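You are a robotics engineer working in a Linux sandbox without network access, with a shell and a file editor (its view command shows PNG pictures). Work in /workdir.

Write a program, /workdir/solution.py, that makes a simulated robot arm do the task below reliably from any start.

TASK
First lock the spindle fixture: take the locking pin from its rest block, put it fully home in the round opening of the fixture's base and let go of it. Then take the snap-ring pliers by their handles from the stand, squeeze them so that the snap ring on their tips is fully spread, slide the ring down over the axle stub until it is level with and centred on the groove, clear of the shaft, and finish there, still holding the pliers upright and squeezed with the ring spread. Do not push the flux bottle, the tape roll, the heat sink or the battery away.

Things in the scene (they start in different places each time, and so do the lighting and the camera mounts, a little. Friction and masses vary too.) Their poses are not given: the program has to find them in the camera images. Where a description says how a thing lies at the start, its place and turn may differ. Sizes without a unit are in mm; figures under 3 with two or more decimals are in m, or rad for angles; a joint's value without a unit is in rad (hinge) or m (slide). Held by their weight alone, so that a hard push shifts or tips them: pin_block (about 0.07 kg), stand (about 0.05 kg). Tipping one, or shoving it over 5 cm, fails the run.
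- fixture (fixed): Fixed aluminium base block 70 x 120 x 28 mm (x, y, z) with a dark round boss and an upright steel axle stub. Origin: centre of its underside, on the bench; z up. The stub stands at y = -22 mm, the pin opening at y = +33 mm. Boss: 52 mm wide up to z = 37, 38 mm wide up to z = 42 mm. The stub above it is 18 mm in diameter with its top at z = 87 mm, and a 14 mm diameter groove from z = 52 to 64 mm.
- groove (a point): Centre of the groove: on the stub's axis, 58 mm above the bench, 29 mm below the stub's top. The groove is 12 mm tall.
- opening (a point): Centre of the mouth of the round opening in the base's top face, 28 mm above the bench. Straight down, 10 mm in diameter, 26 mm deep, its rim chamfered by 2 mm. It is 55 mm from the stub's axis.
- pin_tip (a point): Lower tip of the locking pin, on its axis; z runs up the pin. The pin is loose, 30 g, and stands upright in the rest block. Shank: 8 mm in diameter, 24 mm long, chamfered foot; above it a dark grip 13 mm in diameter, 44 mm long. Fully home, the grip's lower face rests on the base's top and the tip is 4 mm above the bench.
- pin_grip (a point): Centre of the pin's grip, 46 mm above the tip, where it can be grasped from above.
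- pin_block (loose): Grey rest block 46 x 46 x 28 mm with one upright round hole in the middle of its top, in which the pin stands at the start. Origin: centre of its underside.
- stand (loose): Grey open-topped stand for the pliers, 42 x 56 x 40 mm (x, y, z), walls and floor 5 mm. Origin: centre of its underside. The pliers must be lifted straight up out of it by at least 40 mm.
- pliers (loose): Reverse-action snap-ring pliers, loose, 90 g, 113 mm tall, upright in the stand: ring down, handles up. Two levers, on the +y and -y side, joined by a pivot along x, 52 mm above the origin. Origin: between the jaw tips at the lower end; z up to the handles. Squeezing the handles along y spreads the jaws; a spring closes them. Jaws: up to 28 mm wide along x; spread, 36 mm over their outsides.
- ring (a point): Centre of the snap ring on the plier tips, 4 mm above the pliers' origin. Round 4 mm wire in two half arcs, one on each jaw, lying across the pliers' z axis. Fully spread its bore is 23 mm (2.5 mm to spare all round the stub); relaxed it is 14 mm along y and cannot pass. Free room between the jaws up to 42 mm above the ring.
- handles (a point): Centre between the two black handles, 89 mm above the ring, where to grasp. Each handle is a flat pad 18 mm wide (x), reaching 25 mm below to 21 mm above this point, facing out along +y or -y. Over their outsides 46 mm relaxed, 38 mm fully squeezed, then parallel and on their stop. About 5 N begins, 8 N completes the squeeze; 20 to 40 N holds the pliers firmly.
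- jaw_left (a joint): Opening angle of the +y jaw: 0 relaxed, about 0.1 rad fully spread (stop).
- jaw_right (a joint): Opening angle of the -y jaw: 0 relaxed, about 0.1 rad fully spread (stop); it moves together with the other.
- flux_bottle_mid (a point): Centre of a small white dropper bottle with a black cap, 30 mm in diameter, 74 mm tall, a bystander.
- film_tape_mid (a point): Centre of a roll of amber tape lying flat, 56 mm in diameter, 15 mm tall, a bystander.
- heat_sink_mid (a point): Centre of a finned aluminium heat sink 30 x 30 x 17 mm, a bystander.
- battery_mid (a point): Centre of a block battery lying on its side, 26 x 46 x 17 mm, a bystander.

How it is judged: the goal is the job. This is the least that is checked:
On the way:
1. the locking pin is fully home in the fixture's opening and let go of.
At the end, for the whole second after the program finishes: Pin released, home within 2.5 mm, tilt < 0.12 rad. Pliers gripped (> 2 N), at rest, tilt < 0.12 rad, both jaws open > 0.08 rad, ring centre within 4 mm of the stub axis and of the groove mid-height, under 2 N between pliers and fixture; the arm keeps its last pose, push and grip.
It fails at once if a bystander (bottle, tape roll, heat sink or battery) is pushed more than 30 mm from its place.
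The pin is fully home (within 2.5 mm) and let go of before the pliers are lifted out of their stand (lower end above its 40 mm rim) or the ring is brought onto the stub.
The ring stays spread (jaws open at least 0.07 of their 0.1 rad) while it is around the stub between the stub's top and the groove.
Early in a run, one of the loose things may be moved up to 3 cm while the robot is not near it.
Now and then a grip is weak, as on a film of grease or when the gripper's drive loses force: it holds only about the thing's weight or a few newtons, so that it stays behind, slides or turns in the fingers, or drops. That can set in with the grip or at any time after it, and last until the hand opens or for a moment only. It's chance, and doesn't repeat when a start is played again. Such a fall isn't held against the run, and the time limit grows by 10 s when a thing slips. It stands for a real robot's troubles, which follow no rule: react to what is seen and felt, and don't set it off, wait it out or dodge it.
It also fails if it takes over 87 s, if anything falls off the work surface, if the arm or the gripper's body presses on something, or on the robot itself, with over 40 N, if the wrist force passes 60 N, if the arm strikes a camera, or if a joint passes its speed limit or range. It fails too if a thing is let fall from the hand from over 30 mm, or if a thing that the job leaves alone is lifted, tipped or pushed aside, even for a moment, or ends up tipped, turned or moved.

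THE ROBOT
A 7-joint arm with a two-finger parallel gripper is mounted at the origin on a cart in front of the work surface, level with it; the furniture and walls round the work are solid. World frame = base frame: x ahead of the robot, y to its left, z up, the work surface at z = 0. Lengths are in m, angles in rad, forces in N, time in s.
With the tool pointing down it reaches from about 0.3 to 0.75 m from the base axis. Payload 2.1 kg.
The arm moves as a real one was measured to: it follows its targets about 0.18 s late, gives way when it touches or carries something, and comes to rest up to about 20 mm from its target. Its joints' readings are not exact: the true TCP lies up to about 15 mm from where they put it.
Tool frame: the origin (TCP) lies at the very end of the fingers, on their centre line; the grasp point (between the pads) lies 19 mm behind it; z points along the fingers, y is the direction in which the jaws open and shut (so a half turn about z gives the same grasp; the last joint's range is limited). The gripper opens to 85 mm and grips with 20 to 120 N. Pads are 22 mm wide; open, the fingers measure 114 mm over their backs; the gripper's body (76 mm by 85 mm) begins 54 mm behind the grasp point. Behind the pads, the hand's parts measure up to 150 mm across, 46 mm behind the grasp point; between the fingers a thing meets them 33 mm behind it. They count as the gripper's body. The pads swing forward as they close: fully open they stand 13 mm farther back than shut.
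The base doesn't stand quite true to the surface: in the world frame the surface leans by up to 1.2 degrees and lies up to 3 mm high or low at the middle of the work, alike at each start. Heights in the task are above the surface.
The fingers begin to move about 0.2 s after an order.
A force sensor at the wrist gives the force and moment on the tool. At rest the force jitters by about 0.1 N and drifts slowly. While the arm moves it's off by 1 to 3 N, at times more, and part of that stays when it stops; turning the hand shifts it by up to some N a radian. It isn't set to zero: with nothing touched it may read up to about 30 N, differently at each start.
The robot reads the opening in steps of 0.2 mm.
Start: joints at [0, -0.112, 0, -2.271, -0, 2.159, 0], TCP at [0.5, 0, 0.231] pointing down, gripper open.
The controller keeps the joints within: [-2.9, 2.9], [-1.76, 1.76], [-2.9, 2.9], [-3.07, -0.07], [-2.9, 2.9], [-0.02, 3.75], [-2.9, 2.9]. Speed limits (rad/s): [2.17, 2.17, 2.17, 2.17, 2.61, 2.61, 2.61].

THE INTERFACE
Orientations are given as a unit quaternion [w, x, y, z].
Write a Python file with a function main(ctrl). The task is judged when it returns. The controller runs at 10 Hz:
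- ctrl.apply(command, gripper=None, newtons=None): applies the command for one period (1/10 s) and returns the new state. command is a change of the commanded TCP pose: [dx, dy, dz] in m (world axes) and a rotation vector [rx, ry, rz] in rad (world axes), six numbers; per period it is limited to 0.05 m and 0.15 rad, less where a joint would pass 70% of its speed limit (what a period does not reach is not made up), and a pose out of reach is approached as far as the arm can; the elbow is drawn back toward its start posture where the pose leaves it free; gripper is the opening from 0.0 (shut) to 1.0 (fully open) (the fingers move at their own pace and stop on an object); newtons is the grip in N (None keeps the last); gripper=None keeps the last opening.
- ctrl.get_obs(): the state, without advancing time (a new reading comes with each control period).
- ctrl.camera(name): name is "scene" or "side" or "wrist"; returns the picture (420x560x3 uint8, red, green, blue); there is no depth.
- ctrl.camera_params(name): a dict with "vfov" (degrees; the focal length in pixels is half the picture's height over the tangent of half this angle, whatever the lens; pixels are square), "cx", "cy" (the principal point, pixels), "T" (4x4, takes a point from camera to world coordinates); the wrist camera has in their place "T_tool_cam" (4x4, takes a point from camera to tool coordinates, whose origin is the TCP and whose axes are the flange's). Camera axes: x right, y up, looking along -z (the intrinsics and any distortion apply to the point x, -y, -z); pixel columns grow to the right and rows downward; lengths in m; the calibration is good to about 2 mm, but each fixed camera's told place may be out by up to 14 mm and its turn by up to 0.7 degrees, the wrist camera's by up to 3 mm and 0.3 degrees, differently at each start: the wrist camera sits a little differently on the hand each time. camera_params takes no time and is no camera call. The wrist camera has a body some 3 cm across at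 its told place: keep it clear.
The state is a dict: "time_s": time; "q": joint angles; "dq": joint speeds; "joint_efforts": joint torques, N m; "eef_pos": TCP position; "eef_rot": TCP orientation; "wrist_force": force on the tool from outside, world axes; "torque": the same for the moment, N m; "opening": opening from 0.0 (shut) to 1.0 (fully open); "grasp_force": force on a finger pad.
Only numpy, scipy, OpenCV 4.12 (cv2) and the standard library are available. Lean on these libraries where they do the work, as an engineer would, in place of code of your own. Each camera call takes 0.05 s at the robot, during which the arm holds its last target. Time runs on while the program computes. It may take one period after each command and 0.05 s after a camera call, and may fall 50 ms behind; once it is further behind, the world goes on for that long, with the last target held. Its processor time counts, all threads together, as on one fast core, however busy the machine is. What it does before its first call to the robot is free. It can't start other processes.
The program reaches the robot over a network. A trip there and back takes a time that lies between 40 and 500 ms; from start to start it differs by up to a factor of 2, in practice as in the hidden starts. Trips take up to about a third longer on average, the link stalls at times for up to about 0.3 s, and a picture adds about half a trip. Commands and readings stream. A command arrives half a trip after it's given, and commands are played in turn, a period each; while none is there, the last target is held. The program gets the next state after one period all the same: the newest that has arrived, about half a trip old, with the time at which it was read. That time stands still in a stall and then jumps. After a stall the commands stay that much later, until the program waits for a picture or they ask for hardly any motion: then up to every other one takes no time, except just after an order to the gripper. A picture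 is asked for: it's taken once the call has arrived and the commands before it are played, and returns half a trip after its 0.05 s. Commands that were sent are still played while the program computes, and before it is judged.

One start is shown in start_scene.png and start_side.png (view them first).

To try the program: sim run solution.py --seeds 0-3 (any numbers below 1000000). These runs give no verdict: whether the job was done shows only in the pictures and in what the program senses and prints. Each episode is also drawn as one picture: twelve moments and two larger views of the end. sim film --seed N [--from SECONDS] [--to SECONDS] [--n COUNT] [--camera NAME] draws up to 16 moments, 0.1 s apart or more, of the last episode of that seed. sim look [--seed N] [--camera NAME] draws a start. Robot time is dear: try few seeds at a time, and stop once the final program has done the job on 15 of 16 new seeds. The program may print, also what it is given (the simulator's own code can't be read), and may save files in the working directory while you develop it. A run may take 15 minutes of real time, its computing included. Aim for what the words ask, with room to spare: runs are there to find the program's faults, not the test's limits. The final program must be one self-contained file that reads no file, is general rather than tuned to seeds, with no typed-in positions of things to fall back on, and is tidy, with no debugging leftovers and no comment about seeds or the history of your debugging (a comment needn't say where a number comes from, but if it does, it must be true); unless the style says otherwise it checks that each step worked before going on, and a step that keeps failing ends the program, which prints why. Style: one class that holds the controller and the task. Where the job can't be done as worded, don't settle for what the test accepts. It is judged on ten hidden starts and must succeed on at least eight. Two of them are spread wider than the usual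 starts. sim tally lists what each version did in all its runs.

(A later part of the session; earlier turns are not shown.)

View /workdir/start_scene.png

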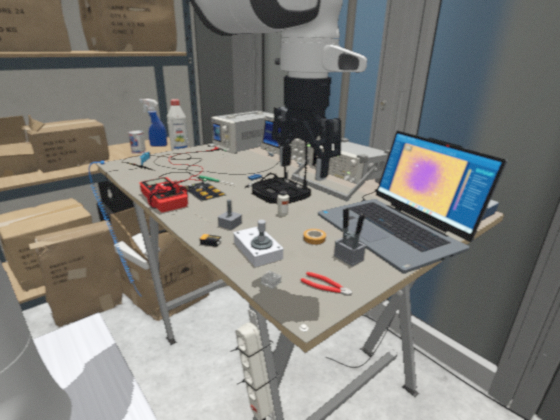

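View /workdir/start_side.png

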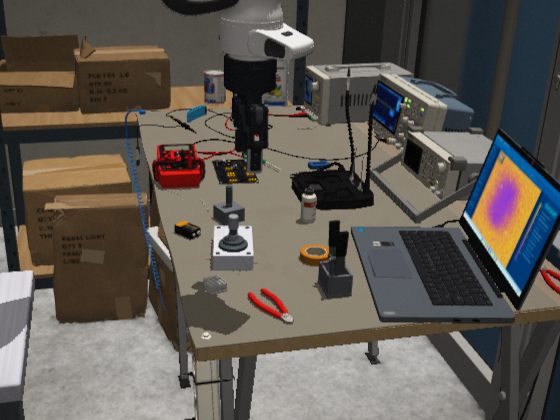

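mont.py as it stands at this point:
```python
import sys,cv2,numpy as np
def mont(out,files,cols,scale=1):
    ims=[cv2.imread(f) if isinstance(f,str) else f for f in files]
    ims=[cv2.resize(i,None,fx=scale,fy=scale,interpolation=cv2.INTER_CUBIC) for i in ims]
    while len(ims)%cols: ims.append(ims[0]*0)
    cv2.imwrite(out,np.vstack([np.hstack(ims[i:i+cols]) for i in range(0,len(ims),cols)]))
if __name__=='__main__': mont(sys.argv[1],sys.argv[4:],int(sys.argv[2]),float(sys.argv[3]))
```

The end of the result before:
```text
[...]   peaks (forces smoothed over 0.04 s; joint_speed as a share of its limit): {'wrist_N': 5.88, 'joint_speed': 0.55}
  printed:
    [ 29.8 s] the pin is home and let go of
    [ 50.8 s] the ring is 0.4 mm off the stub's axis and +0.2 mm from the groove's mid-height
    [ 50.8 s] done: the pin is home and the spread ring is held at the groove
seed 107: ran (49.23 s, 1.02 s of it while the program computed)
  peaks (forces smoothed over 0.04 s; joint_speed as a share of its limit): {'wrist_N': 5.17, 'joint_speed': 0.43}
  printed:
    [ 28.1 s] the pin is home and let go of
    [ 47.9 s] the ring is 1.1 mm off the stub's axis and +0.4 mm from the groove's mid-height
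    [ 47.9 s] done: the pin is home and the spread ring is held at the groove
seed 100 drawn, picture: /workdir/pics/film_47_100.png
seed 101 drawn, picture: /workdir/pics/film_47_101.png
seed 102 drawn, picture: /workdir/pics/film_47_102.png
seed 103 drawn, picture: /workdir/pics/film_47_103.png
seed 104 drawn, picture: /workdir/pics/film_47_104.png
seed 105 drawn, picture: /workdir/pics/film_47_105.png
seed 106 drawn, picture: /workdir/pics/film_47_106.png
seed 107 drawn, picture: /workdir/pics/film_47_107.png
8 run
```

```bash
cd /workdir; python3 - <<'E'
import re,ast
s=open('solution.py').read()
names={n.name for n in ast.walk(ast.parse(s)) if isinstance(n,ast.FunctionDef)}|set(re.findall(r'\b[A-Z][A-Z_]{2,}\b',s))
print('used once:',[n for n in names if len(re.findall(r'\b'+n+r'\b',s))<2])
E
grep -niE 'seed|debug|open\(|pickle' solution.py; md5sum solution.py; sim run solution.py --seeds 108-115; python3 - <<'E'
import glob,cv2
from mont import mont
f=[sorted(glob.glob(f'pics/film_*_{n}.png'))[-1] for n in range(100,116)]
im=[cv2.imread(x) for x in f]
mont('m1.png',[i[775:1055,140:460] for i in im],4,1.5);mont('m2.png',[i[775:1065,700:1100] for i in im],4,1.2)
E
```

View /workdir/m1.png

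View /workdir/m2.png

```text
used once: ['main', 'RETR_LIST', 'INTER_LINEAR', '__init__', 'MORPH_CLOSE', 'CHAIN_APPROX_SIMPLE']
96873fa5bddd8c1d8fcb13ced76ef86e  solution.py
seed 108: ran (46.03 s, 1.14 s of it while the program computed)
  peaks (forces smoothed over 0.04 s; joint_speed as a share of its limit): {'wrist_N': 4.55, 'joint_speed': 0.44}
  printed:
    [ 26.5 s] the pin is home and let go of
    [ 44.7 s] the ring is 0.7 mm off the stub's axis and +0.2 mm from the groove's mid-height
    [ 44.7 s] done: the pin is home and the spread ring is held at the groove
seed 109: ran (51.23 s, 1.46 s of it while the program computed)
  peaks (forces smoothed over 0.04 s; joint_speed as a share of its limit): {'wrist_N': 5.33, 'joint_speed': 0.55}
  printed:
    [ 27.0 s] the thing has moved 6.8 mm in the fingers
    [ 29.4 s] the pin is home and let go of
    [ 49.9 s] the ring is 0.5 mm off the stub's axis and +0.2 mm from the groove's mid-height
    [ 49.9 s] done: the pin is home and the spread ring is held at the groove
seed 110: ran (46.75 s, 1.32 s of it while the program computed)
  peaks (forces smoothed over 0.04 s; joint_speed as a share of its limit): {'wrist_N': 4.59, 'joint_speed': 0.55}
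  printed:
    [ 28.0 s] the pin is home and let go of
    [ 45.4 s] the ring is 0.5 mm off the stub's axis and +0.1 mm from the groove's mid-height
    [ 45.4 s] done: the pin is home and the spread ring is held at the groove
seed 111: ran (48.98 s, 0.97 s of it while the program computed)
  peaks (forces smoothed over 0.04 s; joint_speed as a share of its limit): {'wrist_N': 5.62, 'joint_speed': 0.54}
  printed:
    [ 29.2 s] the pin is home and let go of
    [ 47.6 s] the ring is 0.6 mm off the stub's axis and +0.4 mm from the groove's mid-height
    [ 47.6 s] done: the pin is home and the spread ring is held at the groove
seed 112: ran (50.07 s, 1.18 s of it while the program computed)
  peaks (forces smoothed over 0.04 s; joint_speed as a share of its limit): {'wrist_N': 5.6, 'joint_speed': 0.51}
  printed:
    [ 28.9 s] the pin is home and let go of
    [ 48.7 s] the ring is 0.1 mm off the stub's axis and +0.0 mm from the groove's mid-height
    [ 48.7 s] done: the pin is home and the spread ring is held at the groove
seed 113: ran (49.27 s, 1.17 s of it while the program computed)
  peaks (forces smoothed over 0.04 s; joint_speed as a share of its limit): {'wrist_N': 5.87, 'joint_speed': 0.54}
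  printed:
    [ 27.5 s] the pin is home and let go of
    [ 47.9 s] the ring is 0.4 mm off the stub's axis and +0.6 mm from the groove's mid-height
    [ 47.9 s] done: the pin is home and the spread ring is held at the groove
seed 114: ran (52.18 s, 0.87 s of it while the program computed)
  peaks (forces smoothed over 0.04 s; joint_speed as a share of its limit): {'wrist_N': 6.09, 'joint_speed': 0.55}
  printed:
    [ 30.4 s] the pin is home and let go of
    [ 50.8 s] the ring is 0.6 mm off the stub's axis and -0.0 mm from the groove's mid-height
    [ 50.8 s] done: the pin is home and the spread ring is held at the groove
seed 115: ran (55.66 s, 0.94 s of it while the program computed)
  peaks (forces smoothed over 0.04 s; joint_speed as a share of its limit): {'wrist_N': 6.67, 'joint_speed': 0.46}
  printed:
    [ 30.4 s] the pin is home and let go of
    [ 54.3 s] the ring is 0.3 mm off the stub's axis and -0.2 mm from the groove's mid-height
    [ 54.3 s] done: the pin is home and the spread ring is held at the groove
seed 108 drawn, picture: /workdir/pics/film_55_108.png
seed 109 drawn, picture: /workdir/pics/film_55_109.png
seed 110 drawn, picture: /workdir/pics/film_55_110.png
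seed 111 drawn, picture: /workdir/pics/film_55_111.png
seed 112 drawn, picture: /workdir/pics/film_55_112.png
seed 113 drawn, picture: /workdir/pics/film_55_113.png
seed 114 drawn, picture: /workdir/pics/film_55_114.png
seed 115 drawn, picture: /workdir/pics/film_55_115.png
8 run
```

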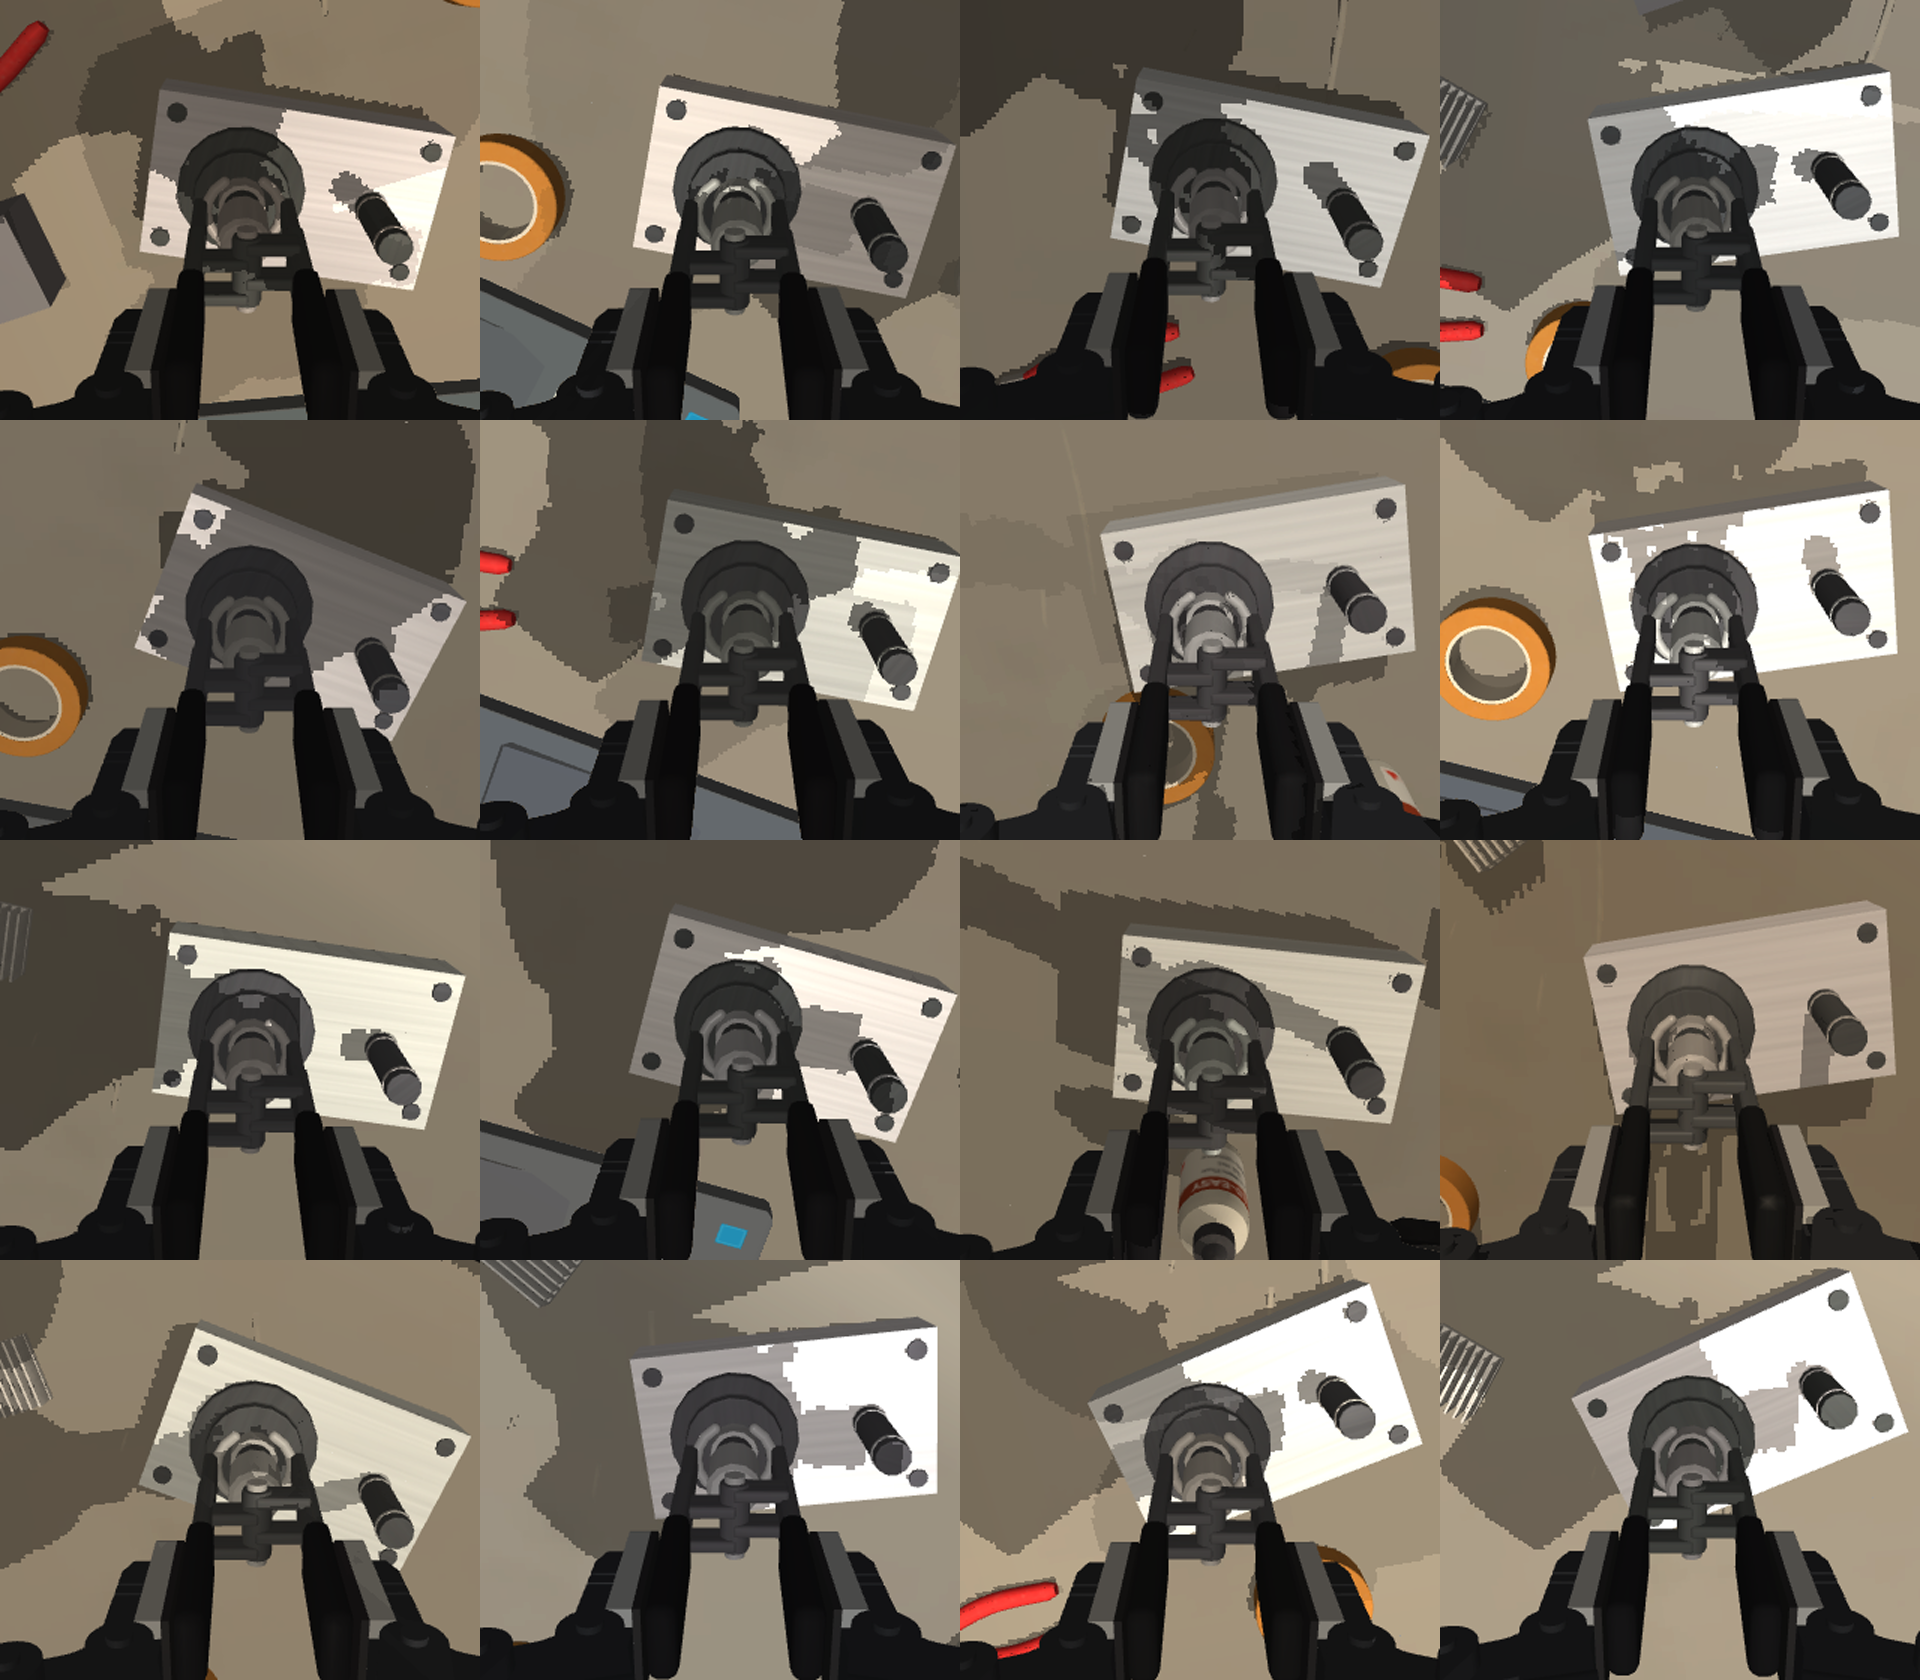

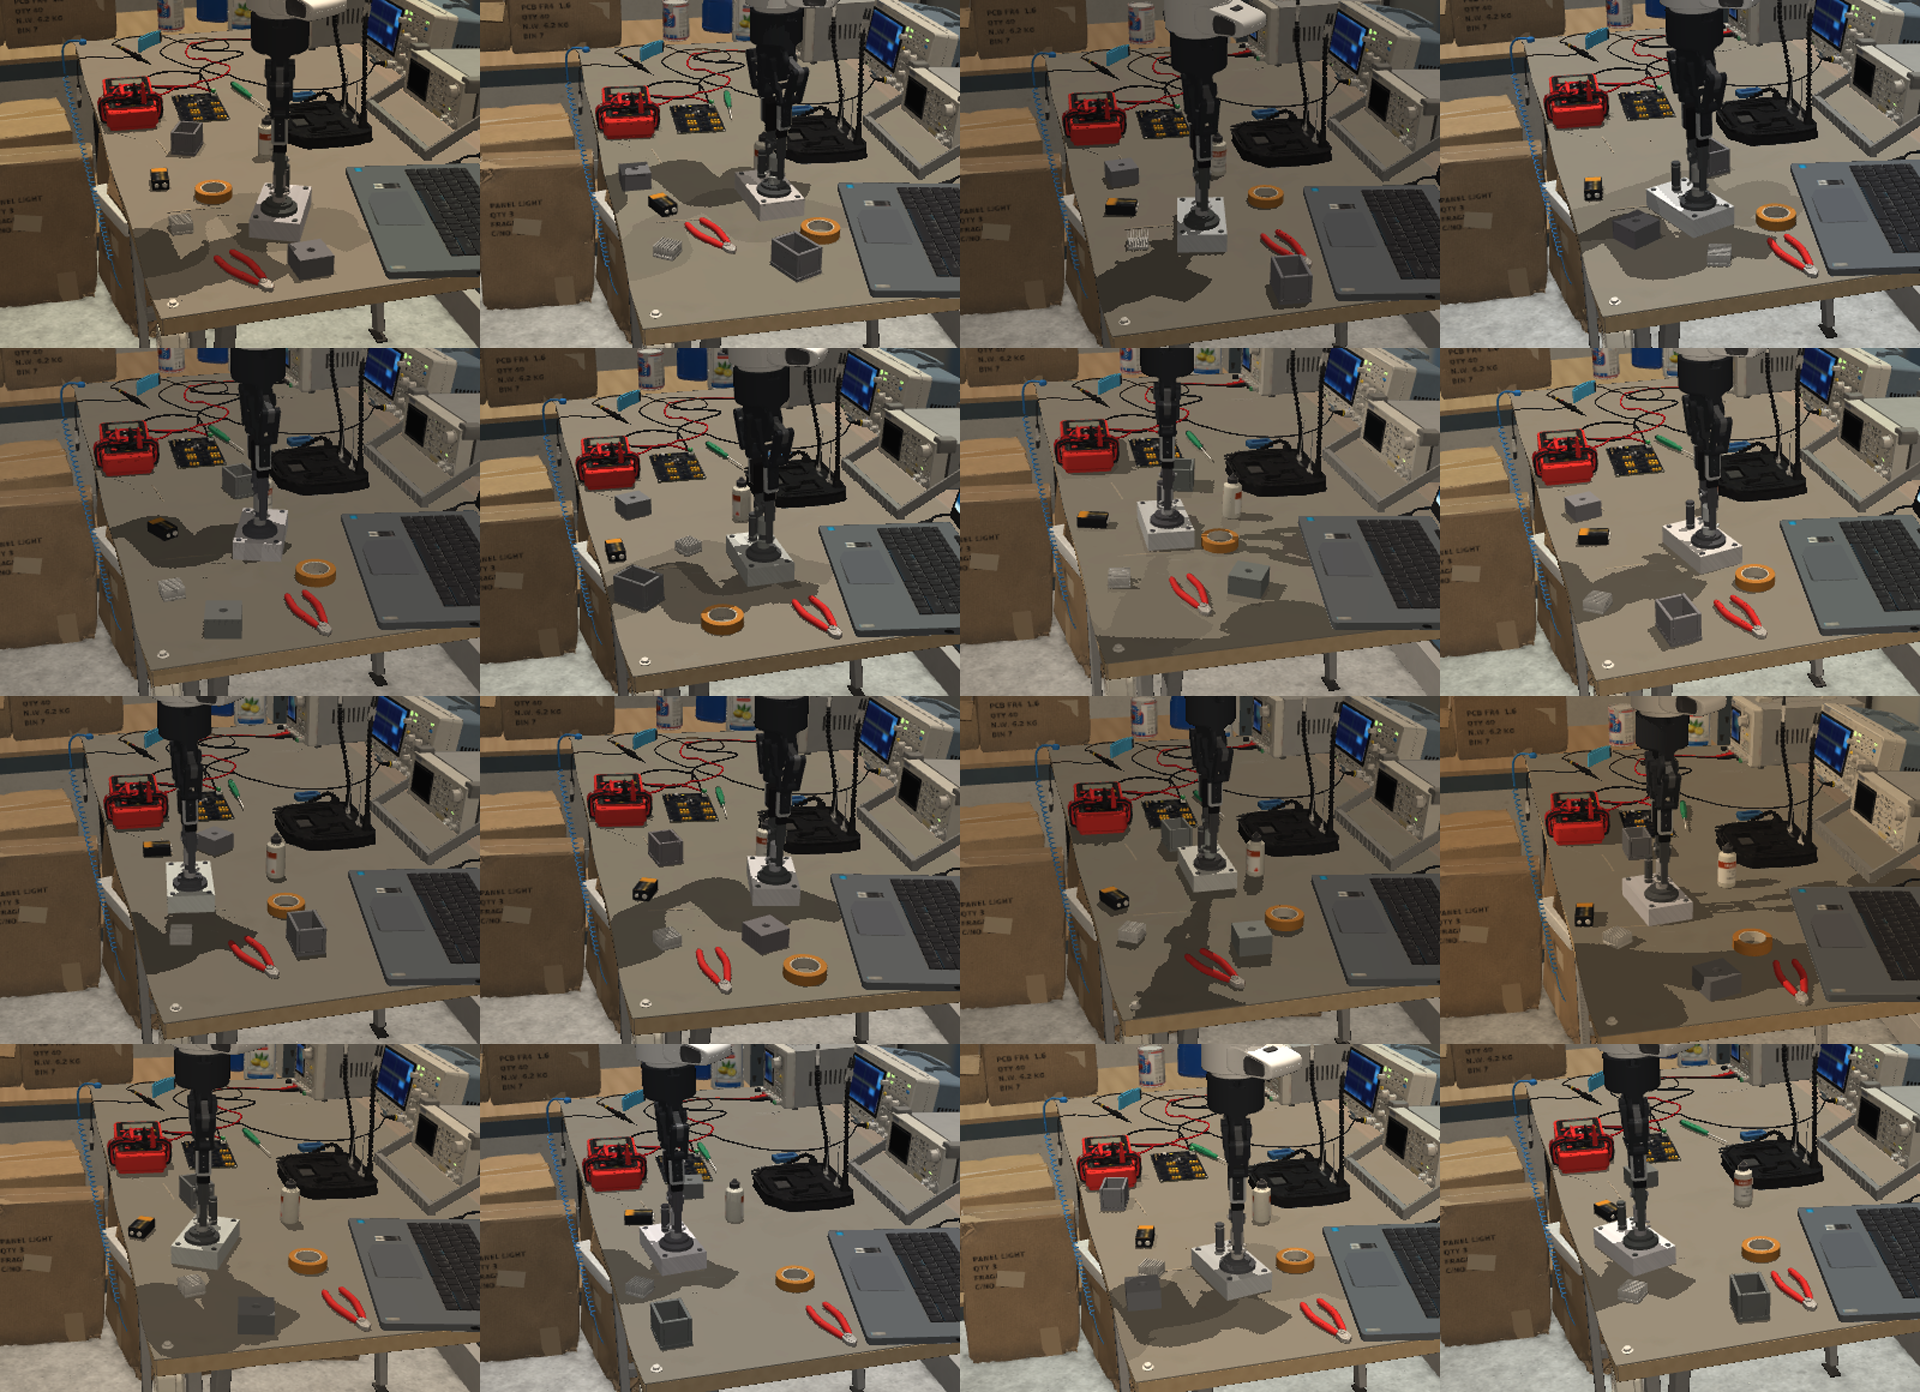

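```bash
cd /workdir && md5sum solution.py && python3 -m py_compile solution.py && sim tally
```

```text
96873fa5bddd8c1d8fcb13ced76ef86e  solution.py
versions 1-3: 12 runs
version 4, dev.py: 2 runs, on seeds 2-3; peak wrist force 9 N, highest fall 0 mm, largest shift of a thing to be left alone 6 mm
version 5, dev.py: 2 runs, on seeds 2-3; peak wrist force 2 N, highest fall 0 mm, largest shift of a thing to be left alone 0 mm
version 6, dev.py: 2 runs, on seeds 2-3; peak wrist force 9 N, highest fall 2 mm, largest shift of a thing to be left alone 2 mm
version 7, dev.py: 2 runs, on seeds 3-4; peak wrist force 6 N, highest fall 0 mm, largest shift of a thing to be left alone 2 mm
version 8, dev.py: 8 runs, on seeds 5-12; peak wrist force 7 N, highest fall 0 mm, largest shift of a thing to be left alone 2 mm
version 9, dev.py: 1 runs, on seeds 12; peak wrist force 5 N, highest fall 0 mm, largest shift of a thing to be left alone 2 mm
version 10, dev.py: 1 runs, on seeds 13; peak wrist force 6 N, highest fall 1 mm, largest shift of a thing to be left alone 5 mm
version 11, dev.py: 3 runs, on seeds 14-16; peak wrist force 6 N, highest fall 1 mm, largest shift of a thing to be left alone 1 mm
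version 12, dev.py: 2 runs, on seeds 14,16; peak wrist force 7 N, highest fall 1 mm, largest shift of a thing to be left alone 2 mm
version 13, dev.py: 2 runs, on seeds 17-18; peak wrist force 10 N, highest fall 18 mm, largest shift of a thing to be left alone 71 mm
version 14, dev.py: 2 runs, on seeds 4,10; peak wrist force 6 N, highest fall 6 mm, largest shift of a thing to be left alone 2 mm
version 15, solution.py as it stands: 16 runs, on seeds 100-115; peak wrist force 7 N, highest fall 0 mm, largest shift of a thing to be left alone 4 mm
```

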